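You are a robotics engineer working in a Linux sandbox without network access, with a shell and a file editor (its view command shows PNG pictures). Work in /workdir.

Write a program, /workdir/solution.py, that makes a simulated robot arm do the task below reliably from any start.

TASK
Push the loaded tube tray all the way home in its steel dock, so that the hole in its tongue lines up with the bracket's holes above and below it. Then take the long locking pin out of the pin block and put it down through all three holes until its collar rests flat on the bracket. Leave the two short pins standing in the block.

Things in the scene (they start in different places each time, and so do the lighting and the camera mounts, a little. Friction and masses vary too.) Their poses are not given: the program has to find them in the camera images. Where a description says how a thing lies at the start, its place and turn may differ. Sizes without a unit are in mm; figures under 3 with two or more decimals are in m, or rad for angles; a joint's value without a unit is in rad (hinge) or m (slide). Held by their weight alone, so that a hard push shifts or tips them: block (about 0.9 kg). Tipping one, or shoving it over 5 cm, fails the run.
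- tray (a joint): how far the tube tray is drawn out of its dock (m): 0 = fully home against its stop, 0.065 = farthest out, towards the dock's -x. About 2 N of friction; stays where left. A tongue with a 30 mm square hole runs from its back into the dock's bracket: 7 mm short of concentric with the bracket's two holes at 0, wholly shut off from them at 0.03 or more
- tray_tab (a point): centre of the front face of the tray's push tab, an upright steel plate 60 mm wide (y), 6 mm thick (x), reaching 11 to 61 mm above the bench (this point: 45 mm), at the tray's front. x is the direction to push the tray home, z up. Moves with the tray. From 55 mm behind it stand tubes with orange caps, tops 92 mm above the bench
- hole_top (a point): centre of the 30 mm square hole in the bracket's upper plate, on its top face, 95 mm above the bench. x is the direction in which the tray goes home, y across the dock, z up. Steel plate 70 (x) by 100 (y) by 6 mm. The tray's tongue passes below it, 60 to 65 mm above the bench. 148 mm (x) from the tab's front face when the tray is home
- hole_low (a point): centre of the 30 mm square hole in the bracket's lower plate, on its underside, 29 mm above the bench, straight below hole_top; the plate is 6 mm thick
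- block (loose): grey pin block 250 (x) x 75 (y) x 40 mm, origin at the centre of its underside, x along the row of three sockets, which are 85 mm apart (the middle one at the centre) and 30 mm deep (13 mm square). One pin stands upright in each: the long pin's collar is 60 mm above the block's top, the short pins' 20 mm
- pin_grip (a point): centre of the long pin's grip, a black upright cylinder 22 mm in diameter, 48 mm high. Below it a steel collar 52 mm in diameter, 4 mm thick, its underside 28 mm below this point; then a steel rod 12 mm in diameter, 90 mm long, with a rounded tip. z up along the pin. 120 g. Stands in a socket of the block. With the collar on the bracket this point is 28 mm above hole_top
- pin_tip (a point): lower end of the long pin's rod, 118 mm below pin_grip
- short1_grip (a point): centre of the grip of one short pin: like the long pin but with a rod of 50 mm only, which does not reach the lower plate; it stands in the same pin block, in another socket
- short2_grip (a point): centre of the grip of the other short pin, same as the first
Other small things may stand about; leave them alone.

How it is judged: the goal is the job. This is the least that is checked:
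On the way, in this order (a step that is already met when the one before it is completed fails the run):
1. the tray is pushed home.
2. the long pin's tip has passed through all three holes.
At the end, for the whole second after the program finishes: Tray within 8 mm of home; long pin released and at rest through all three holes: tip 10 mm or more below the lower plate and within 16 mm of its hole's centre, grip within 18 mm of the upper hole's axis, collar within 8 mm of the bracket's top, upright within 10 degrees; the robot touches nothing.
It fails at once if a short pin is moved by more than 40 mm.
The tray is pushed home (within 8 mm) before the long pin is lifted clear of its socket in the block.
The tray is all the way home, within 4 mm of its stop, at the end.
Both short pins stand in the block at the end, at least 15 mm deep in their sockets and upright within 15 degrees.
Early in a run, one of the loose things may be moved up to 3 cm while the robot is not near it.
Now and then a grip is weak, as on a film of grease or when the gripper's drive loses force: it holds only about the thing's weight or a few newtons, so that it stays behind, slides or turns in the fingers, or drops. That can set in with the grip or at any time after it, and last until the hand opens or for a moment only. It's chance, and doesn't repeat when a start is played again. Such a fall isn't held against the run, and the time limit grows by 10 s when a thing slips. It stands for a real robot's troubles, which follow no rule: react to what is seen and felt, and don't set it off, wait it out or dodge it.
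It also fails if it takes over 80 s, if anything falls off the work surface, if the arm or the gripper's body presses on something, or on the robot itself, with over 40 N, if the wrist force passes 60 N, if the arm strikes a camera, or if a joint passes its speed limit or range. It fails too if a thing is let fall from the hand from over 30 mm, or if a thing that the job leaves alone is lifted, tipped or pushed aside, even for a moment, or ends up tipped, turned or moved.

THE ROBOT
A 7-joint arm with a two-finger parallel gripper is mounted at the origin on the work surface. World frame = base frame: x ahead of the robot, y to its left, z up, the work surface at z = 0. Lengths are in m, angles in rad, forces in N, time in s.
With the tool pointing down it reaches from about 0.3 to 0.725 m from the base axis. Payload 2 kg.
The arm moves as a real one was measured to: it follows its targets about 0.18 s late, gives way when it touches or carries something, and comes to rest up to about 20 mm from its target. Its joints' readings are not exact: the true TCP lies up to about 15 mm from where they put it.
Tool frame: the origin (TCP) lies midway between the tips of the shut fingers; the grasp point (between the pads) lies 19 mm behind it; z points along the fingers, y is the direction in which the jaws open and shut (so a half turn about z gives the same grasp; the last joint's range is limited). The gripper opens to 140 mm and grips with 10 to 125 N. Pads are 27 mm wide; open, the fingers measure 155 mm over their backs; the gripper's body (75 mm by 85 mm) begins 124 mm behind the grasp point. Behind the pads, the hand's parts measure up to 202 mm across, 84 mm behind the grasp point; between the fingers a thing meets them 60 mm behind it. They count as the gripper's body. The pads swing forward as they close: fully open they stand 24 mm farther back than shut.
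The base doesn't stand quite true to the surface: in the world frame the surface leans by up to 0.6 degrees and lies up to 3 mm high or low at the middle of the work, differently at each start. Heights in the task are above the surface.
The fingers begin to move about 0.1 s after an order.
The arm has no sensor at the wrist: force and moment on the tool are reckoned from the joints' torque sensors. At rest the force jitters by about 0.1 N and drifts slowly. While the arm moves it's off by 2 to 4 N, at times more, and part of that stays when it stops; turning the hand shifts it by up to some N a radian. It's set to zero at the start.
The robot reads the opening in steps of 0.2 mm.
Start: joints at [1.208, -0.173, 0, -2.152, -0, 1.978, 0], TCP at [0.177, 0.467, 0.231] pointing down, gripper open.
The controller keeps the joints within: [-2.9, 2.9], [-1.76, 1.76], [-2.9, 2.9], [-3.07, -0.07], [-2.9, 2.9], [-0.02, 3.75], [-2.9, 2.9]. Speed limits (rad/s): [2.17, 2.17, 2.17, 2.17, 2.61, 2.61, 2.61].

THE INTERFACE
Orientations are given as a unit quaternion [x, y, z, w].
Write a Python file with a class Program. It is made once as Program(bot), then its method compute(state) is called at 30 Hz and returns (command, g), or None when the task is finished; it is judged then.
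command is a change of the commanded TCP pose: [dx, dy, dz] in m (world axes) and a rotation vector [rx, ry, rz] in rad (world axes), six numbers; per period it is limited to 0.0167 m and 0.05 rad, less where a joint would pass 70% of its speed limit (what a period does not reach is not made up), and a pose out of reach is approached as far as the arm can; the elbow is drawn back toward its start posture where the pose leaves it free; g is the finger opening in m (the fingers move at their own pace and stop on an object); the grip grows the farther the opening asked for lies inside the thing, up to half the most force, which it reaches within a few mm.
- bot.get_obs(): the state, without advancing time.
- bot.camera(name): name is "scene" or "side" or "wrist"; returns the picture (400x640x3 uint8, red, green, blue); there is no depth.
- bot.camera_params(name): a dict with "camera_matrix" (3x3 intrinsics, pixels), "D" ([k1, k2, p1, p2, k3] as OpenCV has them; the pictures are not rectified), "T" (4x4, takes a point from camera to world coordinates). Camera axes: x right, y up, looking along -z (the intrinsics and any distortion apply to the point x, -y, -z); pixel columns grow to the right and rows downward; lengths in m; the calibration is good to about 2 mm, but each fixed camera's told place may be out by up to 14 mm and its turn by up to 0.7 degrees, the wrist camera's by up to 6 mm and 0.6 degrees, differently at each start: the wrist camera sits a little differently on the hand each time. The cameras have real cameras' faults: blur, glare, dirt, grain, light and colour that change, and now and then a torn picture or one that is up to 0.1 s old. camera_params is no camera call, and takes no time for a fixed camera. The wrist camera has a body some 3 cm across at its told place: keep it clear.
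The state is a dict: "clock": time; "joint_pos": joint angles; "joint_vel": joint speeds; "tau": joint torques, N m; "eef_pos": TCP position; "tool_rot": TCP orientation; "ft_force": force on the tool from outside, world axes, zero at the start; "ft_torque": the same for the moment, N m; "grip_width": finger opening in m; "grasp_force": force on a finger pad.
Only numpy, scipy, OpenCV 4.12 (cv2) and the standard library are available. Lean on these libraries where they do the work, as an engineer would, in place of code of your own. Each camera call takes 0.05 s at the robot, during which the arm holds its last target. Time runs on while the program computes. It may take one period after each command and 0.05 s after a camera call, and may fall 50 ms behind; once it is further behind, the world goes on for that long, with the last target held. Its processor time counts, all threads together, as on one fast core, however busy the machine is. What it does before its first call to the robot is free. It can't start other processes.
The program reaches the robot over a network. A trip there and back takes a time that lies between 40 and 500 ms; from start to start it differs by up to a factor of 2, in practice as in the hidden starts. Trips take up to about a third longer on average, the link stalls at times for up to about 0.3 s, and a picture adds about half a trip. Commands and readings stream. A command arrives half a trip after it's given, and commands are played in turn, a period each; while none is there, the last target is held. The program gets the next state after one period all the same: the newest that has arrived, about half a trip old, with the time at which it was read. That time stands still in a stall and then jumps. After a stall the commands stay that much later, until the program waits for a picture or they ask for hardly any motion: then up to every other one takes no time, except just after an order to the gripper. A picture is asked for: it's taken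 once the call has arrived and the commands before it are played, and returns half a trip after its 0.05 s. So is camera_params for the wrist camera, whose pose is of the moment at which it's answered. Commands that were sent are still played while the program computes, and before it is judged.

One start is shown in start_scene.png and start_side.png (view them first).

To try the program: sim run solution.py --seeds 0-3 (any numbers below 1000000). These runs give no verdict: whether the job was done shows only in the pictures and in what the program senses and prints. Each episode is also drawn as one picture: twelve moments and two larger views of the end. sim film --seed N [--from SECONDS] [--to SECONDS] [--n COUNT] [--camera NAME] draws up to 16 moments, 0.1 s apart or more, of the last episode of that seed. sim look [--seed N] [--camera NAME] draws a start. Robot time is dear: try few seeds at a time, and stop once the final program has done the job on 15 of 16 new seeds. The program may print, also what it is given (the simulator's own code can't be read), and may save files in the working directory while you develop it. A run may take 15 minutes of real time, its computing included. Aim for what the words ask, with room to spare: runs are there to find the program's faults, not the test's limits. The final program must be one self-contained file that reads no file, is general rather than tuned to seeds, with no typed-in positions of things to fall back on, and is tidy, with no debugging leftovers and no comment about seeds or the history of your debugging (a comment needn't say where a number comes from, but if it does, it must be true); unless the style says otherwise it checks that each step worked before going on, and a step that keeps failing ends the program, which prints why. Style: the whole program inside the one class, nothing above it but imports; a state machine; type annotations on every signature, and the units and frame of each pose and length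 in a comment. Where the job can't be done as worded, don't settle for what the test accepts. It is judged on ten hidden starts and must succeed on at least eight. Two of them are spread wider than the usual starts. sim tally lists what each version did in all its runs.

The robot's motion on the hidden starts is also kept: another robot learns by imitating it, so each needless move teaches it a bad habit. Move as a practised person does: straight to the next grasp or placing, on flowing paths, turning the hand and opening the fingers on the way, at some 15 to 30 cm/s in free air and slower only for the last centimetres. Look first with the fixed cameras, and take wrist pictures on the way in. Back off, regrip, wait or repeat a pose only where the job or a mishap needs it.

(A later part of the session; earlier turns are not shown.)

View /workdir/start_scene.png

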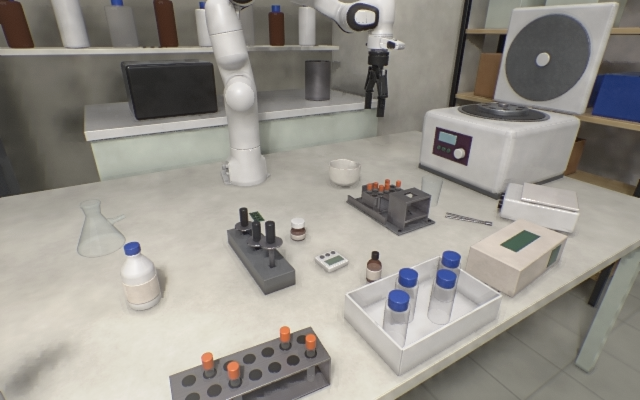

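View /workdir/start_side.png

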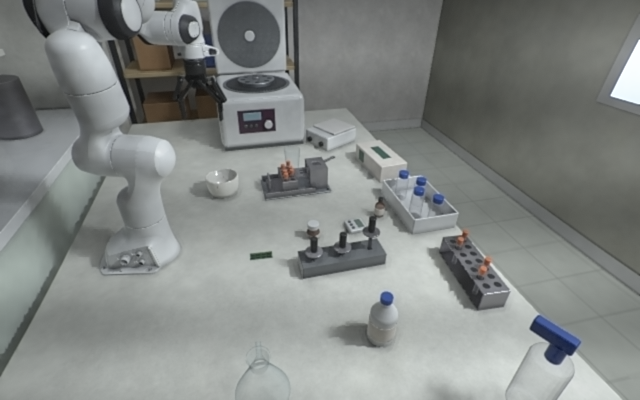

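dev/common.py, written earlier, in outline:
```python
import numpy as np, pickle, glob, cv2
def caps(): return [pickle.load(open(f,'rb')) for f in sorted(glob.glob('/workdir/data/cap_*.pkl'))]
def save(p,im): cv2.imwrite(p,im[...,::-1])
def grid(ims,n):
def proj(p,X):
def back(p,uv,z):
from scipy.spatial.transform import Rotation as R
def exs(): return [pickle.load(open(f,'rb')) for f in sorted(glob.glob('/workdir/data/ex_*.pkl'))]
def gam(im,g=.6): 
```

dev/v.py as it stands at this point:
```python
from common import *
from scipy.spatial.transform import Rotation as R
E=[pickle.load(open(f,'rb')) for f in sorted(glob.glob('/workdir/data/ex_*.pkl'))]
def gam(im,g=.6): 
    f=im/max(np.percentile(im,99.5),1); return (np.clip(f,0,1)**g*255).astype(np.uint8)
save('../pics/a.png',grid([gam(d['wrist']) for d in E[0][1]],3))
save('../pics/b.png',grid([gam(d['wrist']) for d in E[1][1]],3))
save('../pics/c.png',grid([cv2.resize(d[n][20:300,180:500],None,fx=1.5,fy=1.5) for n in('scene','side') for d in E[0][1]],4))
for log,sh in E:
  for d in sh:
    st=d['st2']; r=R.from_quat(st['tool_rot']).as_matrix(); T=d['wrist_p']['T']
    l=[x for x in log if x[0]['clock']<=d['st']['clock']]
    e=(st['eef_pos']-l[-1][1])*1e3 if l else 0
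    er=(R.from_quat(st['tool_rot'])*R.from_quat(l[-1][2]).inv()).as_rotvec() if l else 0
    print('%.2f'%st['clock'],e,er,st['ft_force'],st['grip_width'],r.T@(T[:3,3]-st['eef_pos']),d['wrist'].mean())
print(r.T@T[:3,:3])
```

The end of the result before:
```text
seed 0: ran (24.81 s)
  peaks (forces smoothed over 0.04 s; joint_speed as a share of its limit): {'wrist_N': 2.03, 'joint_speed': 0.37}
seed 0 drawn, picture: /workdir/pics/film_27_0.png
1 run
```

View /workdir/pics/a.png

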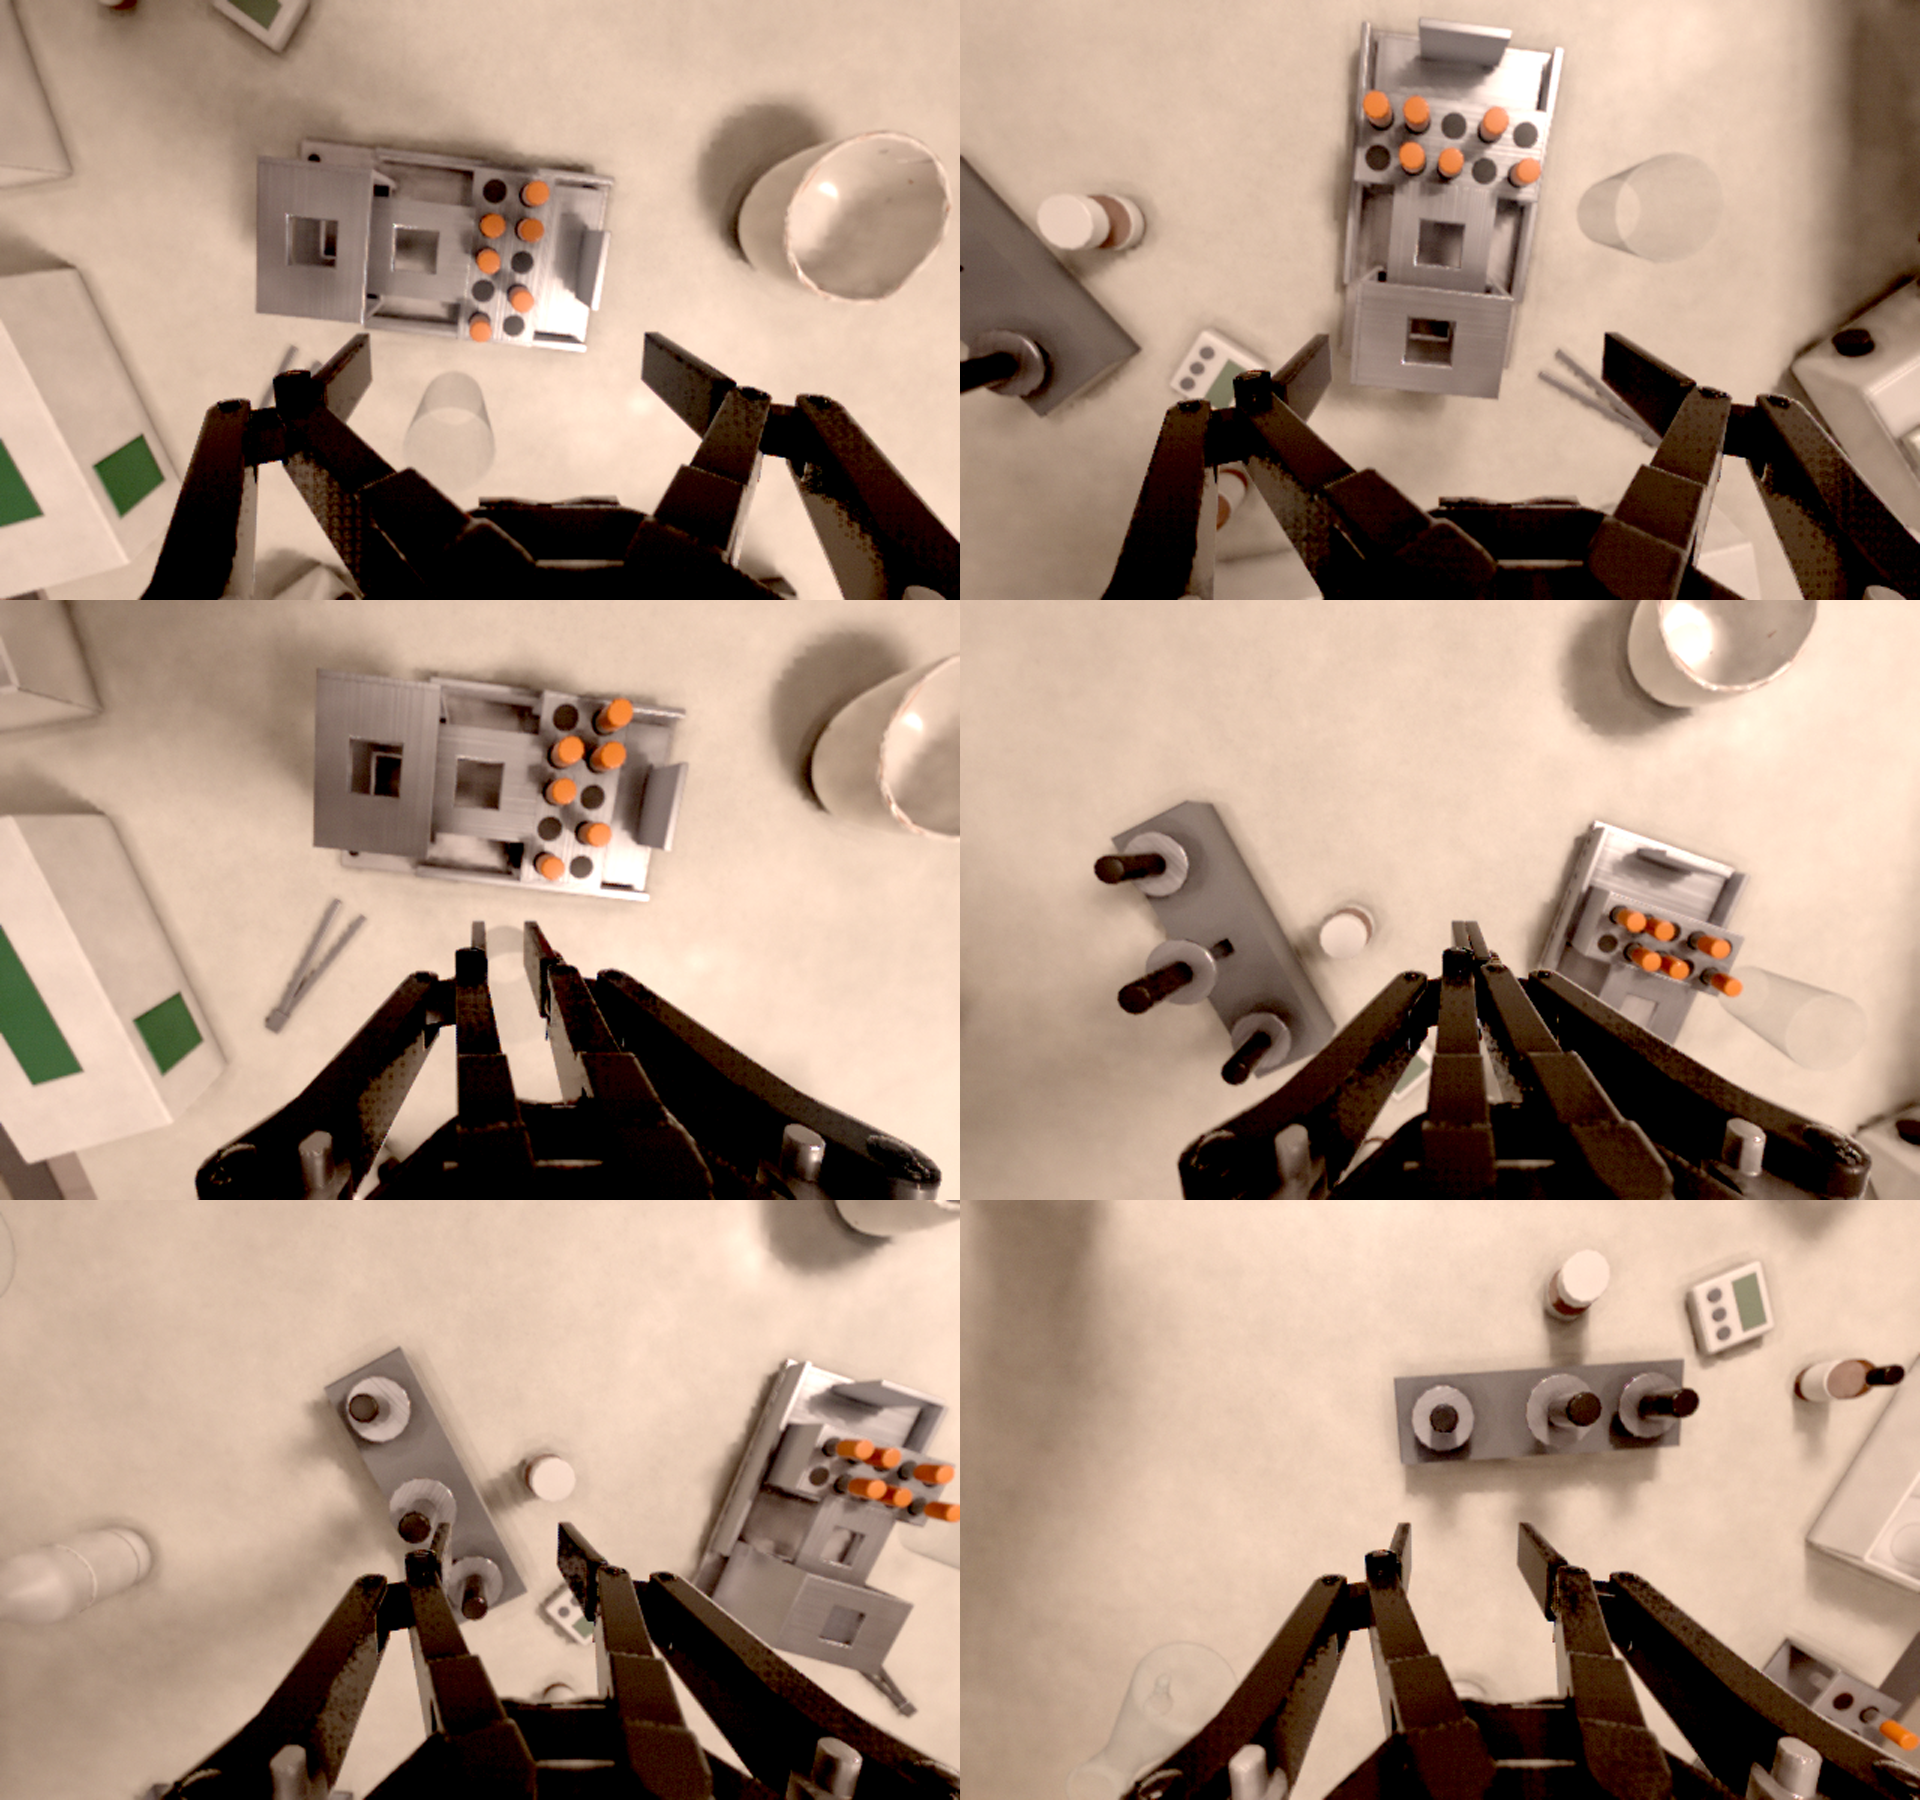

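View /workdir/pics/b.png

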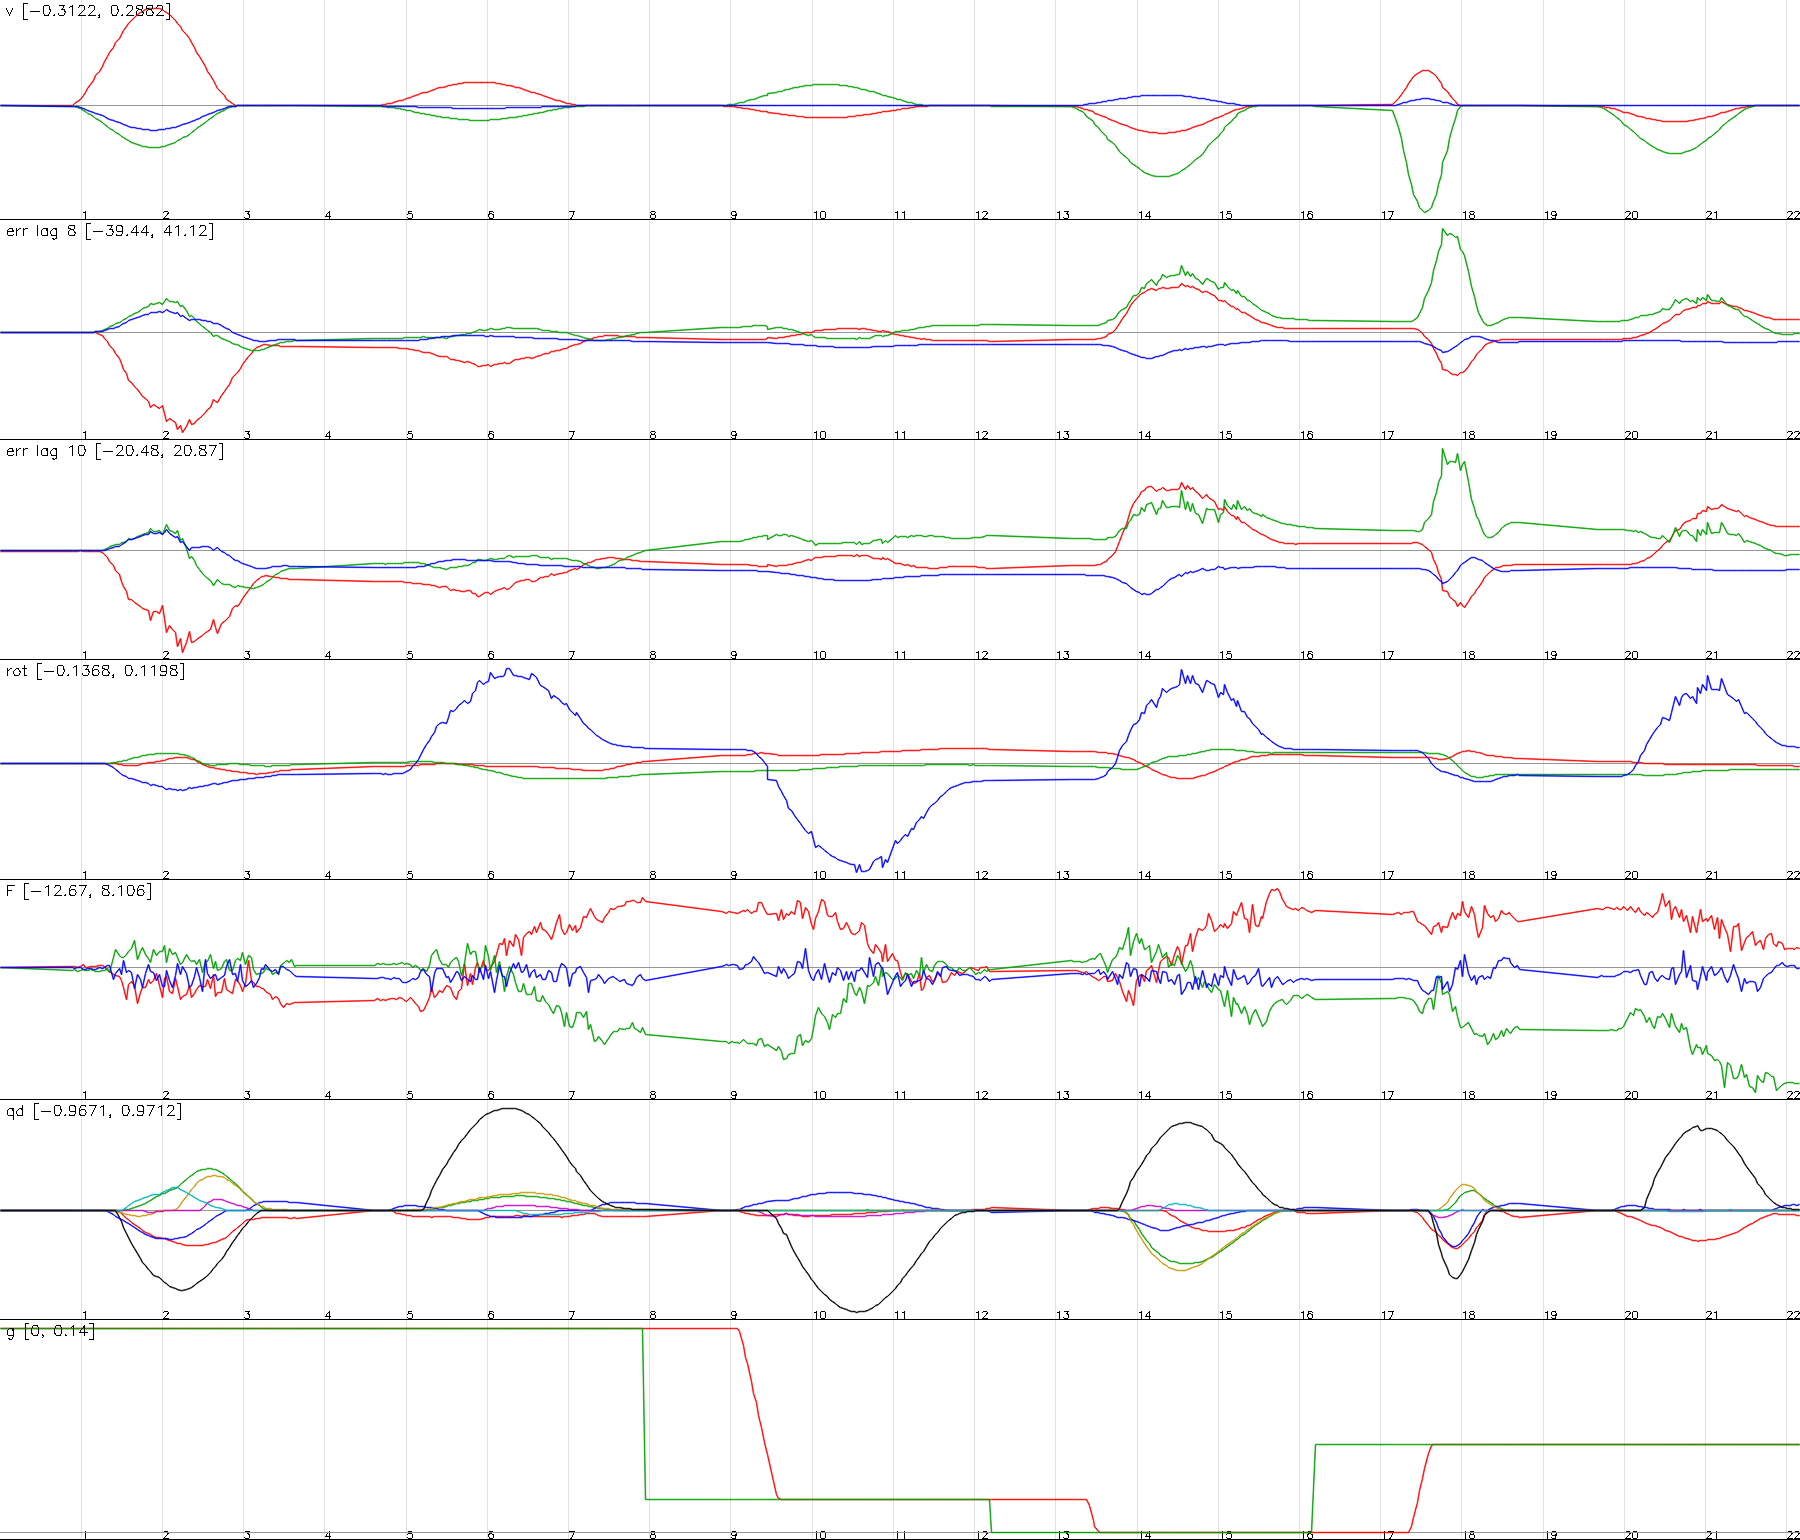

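```bash
cd /workdir/dev; cat > meas.py <<'E'
from common import *
from scipy.optimize import least_squares
log,sh=exs()[2]
# bracket top corners (+x+y,+x-y,-x-y,-x+y) in the 1.5x pictures
obs={1:[(256,312),(258,155),(373,165),(363,323)],2:[(1497-960,398),(1350-960,382),(1353-960,283),(1511-960,299)],3:[(314,845-600),(316,668-600),(440,684-600),(432,853-600)]}
X=np.array([[.035,.05,.095],[.035,-.05,.095],[-.035,-.05,.095],[-.035,.05,.095]])
def rect(p,im,x,z,S=4):
    xs=np.arange(-.24,.07,1e-3/S*2); ys=np.arange(.09,-.09,-1e-3/S*2); G=np.stack([*np.meshgrid(xs,ys)],-1); G=np.dstack([G,np.full(G.shape[:2],z)])
    W=R.from_euler('z',x[3]).apply(G.reshape(-1,3))+x[:3]; uv=proj(p,W).reshape(*G.shape[:2],2).astype(np.float32)
    o=cv2.remap(im,uv,None,cv2.INTER_CUBIC)
    for v in range(-240,70,20):
        u=int((v+240)*S/2); cv2.line(o,(u,0),(u,8),(0,0,255)); cv2.putText(o,str(v),(u-12,20),0,.33,(0,0,255))
    for v in range(-80,90,20):
        u=int((90-v)*S/2); cv2.line(o,(0,u),(8,u),(0,0,255)); cv2.putText(o,str(v),(8,u+3),0,.33,(0,0,255))
    cv2.putText(o,'z=%d'%(z*1e3),(40,350),0,.6,(255,0,0))
    return o
ims=[]
for i,o in obs.items():
    uv=(np.array(o)+.5)/1.5-.5; p=sh[i]['wrist_p']
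    r=least_squares(lambda x:(proj(p,R.from_euler('z',x[3]).apply(X)+x[:3])-uv).ravel(),[.56,.27,0,-.25]); print(r.x,r.fun)
    for z in (.005,.025,.045,.062): ims.append(rect(p,gam(sh[i]['wrist'],.8),r.x,z))
save('../pics/a.png',grid([ims[j*4+i] for i in range(4) for j in range(3)],3))
E
python3 meas.py
```

View /workdir/pics/a.png

```text
[ 0.6012  0.255   0.0176 -0.2962] [ 0.7483 -0.08   -0.3762 -1.197  -0.5349  1.0664  0.2341  0.2298]
[ 0.6076  0.2499  0.0111 -0.287 ] [-0.613  -0.1382 -0.675   1.5136  1.4835 -0.5247 -0.2762 -0.7877]
[ 0.6022  0.2541  0.0114 -0.283 ] [ 1.607   0.0019  0.6403  0.5401 -0.093  -1.9509 -2.2183  1.5393]
```

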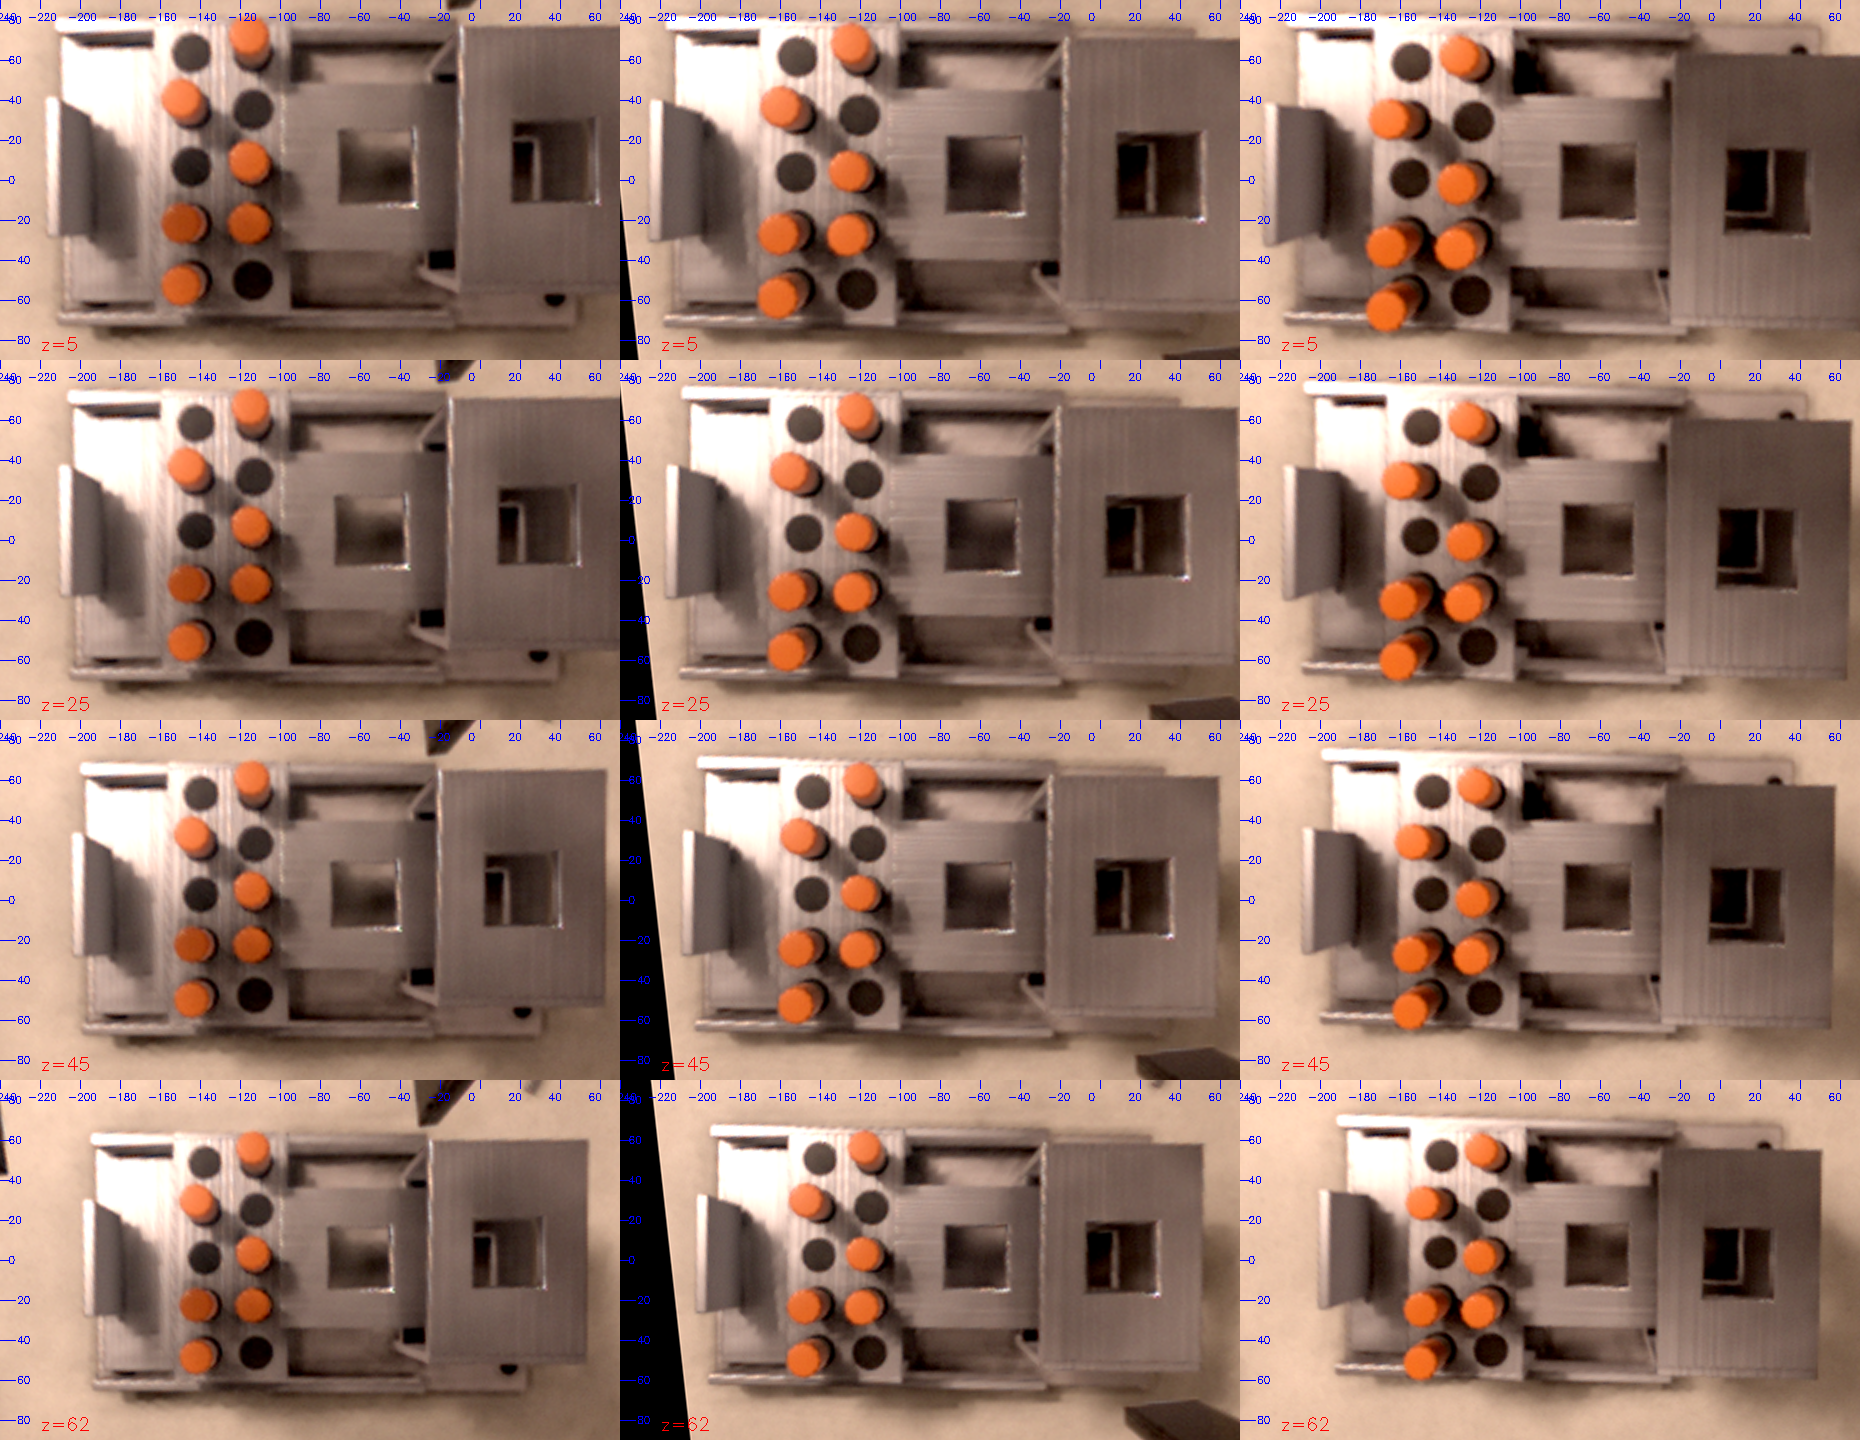

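```bash
cd /workdir/dev; cat > v.py <<'E'
from common import *
log,sh=exs()[2]
DH=[(0,.333,0),(0,0,-1),(0,.316,1),(.0825,0,1),(-.0825,.384,-1),(0,0,1),(.088,0,1)]
def fk(q):
    T=np.eye(4)
    for (a,d,al),t in zip(DH,q):
        ca,sa=(1,0) if al==0 else (0,al); c,s=np.cos(t),np.sin(t)
        T=T@np.array([[c,-s,0,a],[s*ca,c*ca,-sa,-d*sa],[s*sa,c*sa,ca,d*ca],[0,0,0,1]])
    return T
for d in sh:
    st=d['st2'];T=fk(st['joint_pos']); print(T[:3,:3].T@(st['eef_pos']-T[:3,3]),R.from_matrix(T[:3,:3].T@R.from_quat(st['tool_rot']).as_matrix()).as_rotvec(),st['joint_pos'])
ims=[]
for e,i in ((0,1),(0,2),(0,3),(0,4),(0,5),(0,6),(0,7),(1,6),(1,7),(2,6)):
    d=exs()[e][1][i]; u,v=proj(d['scene_p'],d['st2']['eef_pos'])[0].astype(int)
    im=np.pad(d['scene'],((100,100),(100,100),(0,0)))[v-20:v+120,u+62:u+138]
    ims.append(cv2.resize(gam(im,.6),None,fx=5,fy=5,interpolation=cv2.INTER_CUBIC))
save('../pics/a.png',grid(ims,5))
E
python3 v.py
```

View /workdir/pics/a.png

```text
[ 0.     -0.      0.3509] [ 0.  0. -0.] [ 1.208  -0.1719 -0.     -2.1535 -0.      1.9785  0.    ]
[ 0.     -0.      0.3509] [0. 0. 0.] [ 0.7636  0.1761 -0.1855 -1.9525  0.0344  2.1224 -0.8237]
[-0.     -0.      0.3509] [ 0. -0.  0.] [ 0.5642  0.3609 -0.1577 -1.7211  0.0692  2.0908  0.5657]
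[ 0.     -0.      0.3509] [0. 0. 0.] [ 0.5019  0.3609  0.0897 -1.7195 -0.0255  2.0908 -0.7813]
[-0.     -0.      0.3509] [ 0. -0. -0.] [ 0.3103 -0.2282 -0.0864 -2.3504 -0.0109  2.112   0.2154]
[-0.     -0.      0.3509] [ 0. -0. -0.] [ 0.0911 -0.157  -0.1786 -2.2523 -0.028   2.112  -0.0547]
[-0.     -0.      0.3509] [ 0. -0. -0.] [-0.2817 -0.157  -0.1283 -2.2524 -0.028   2.1059  0.7859]
```

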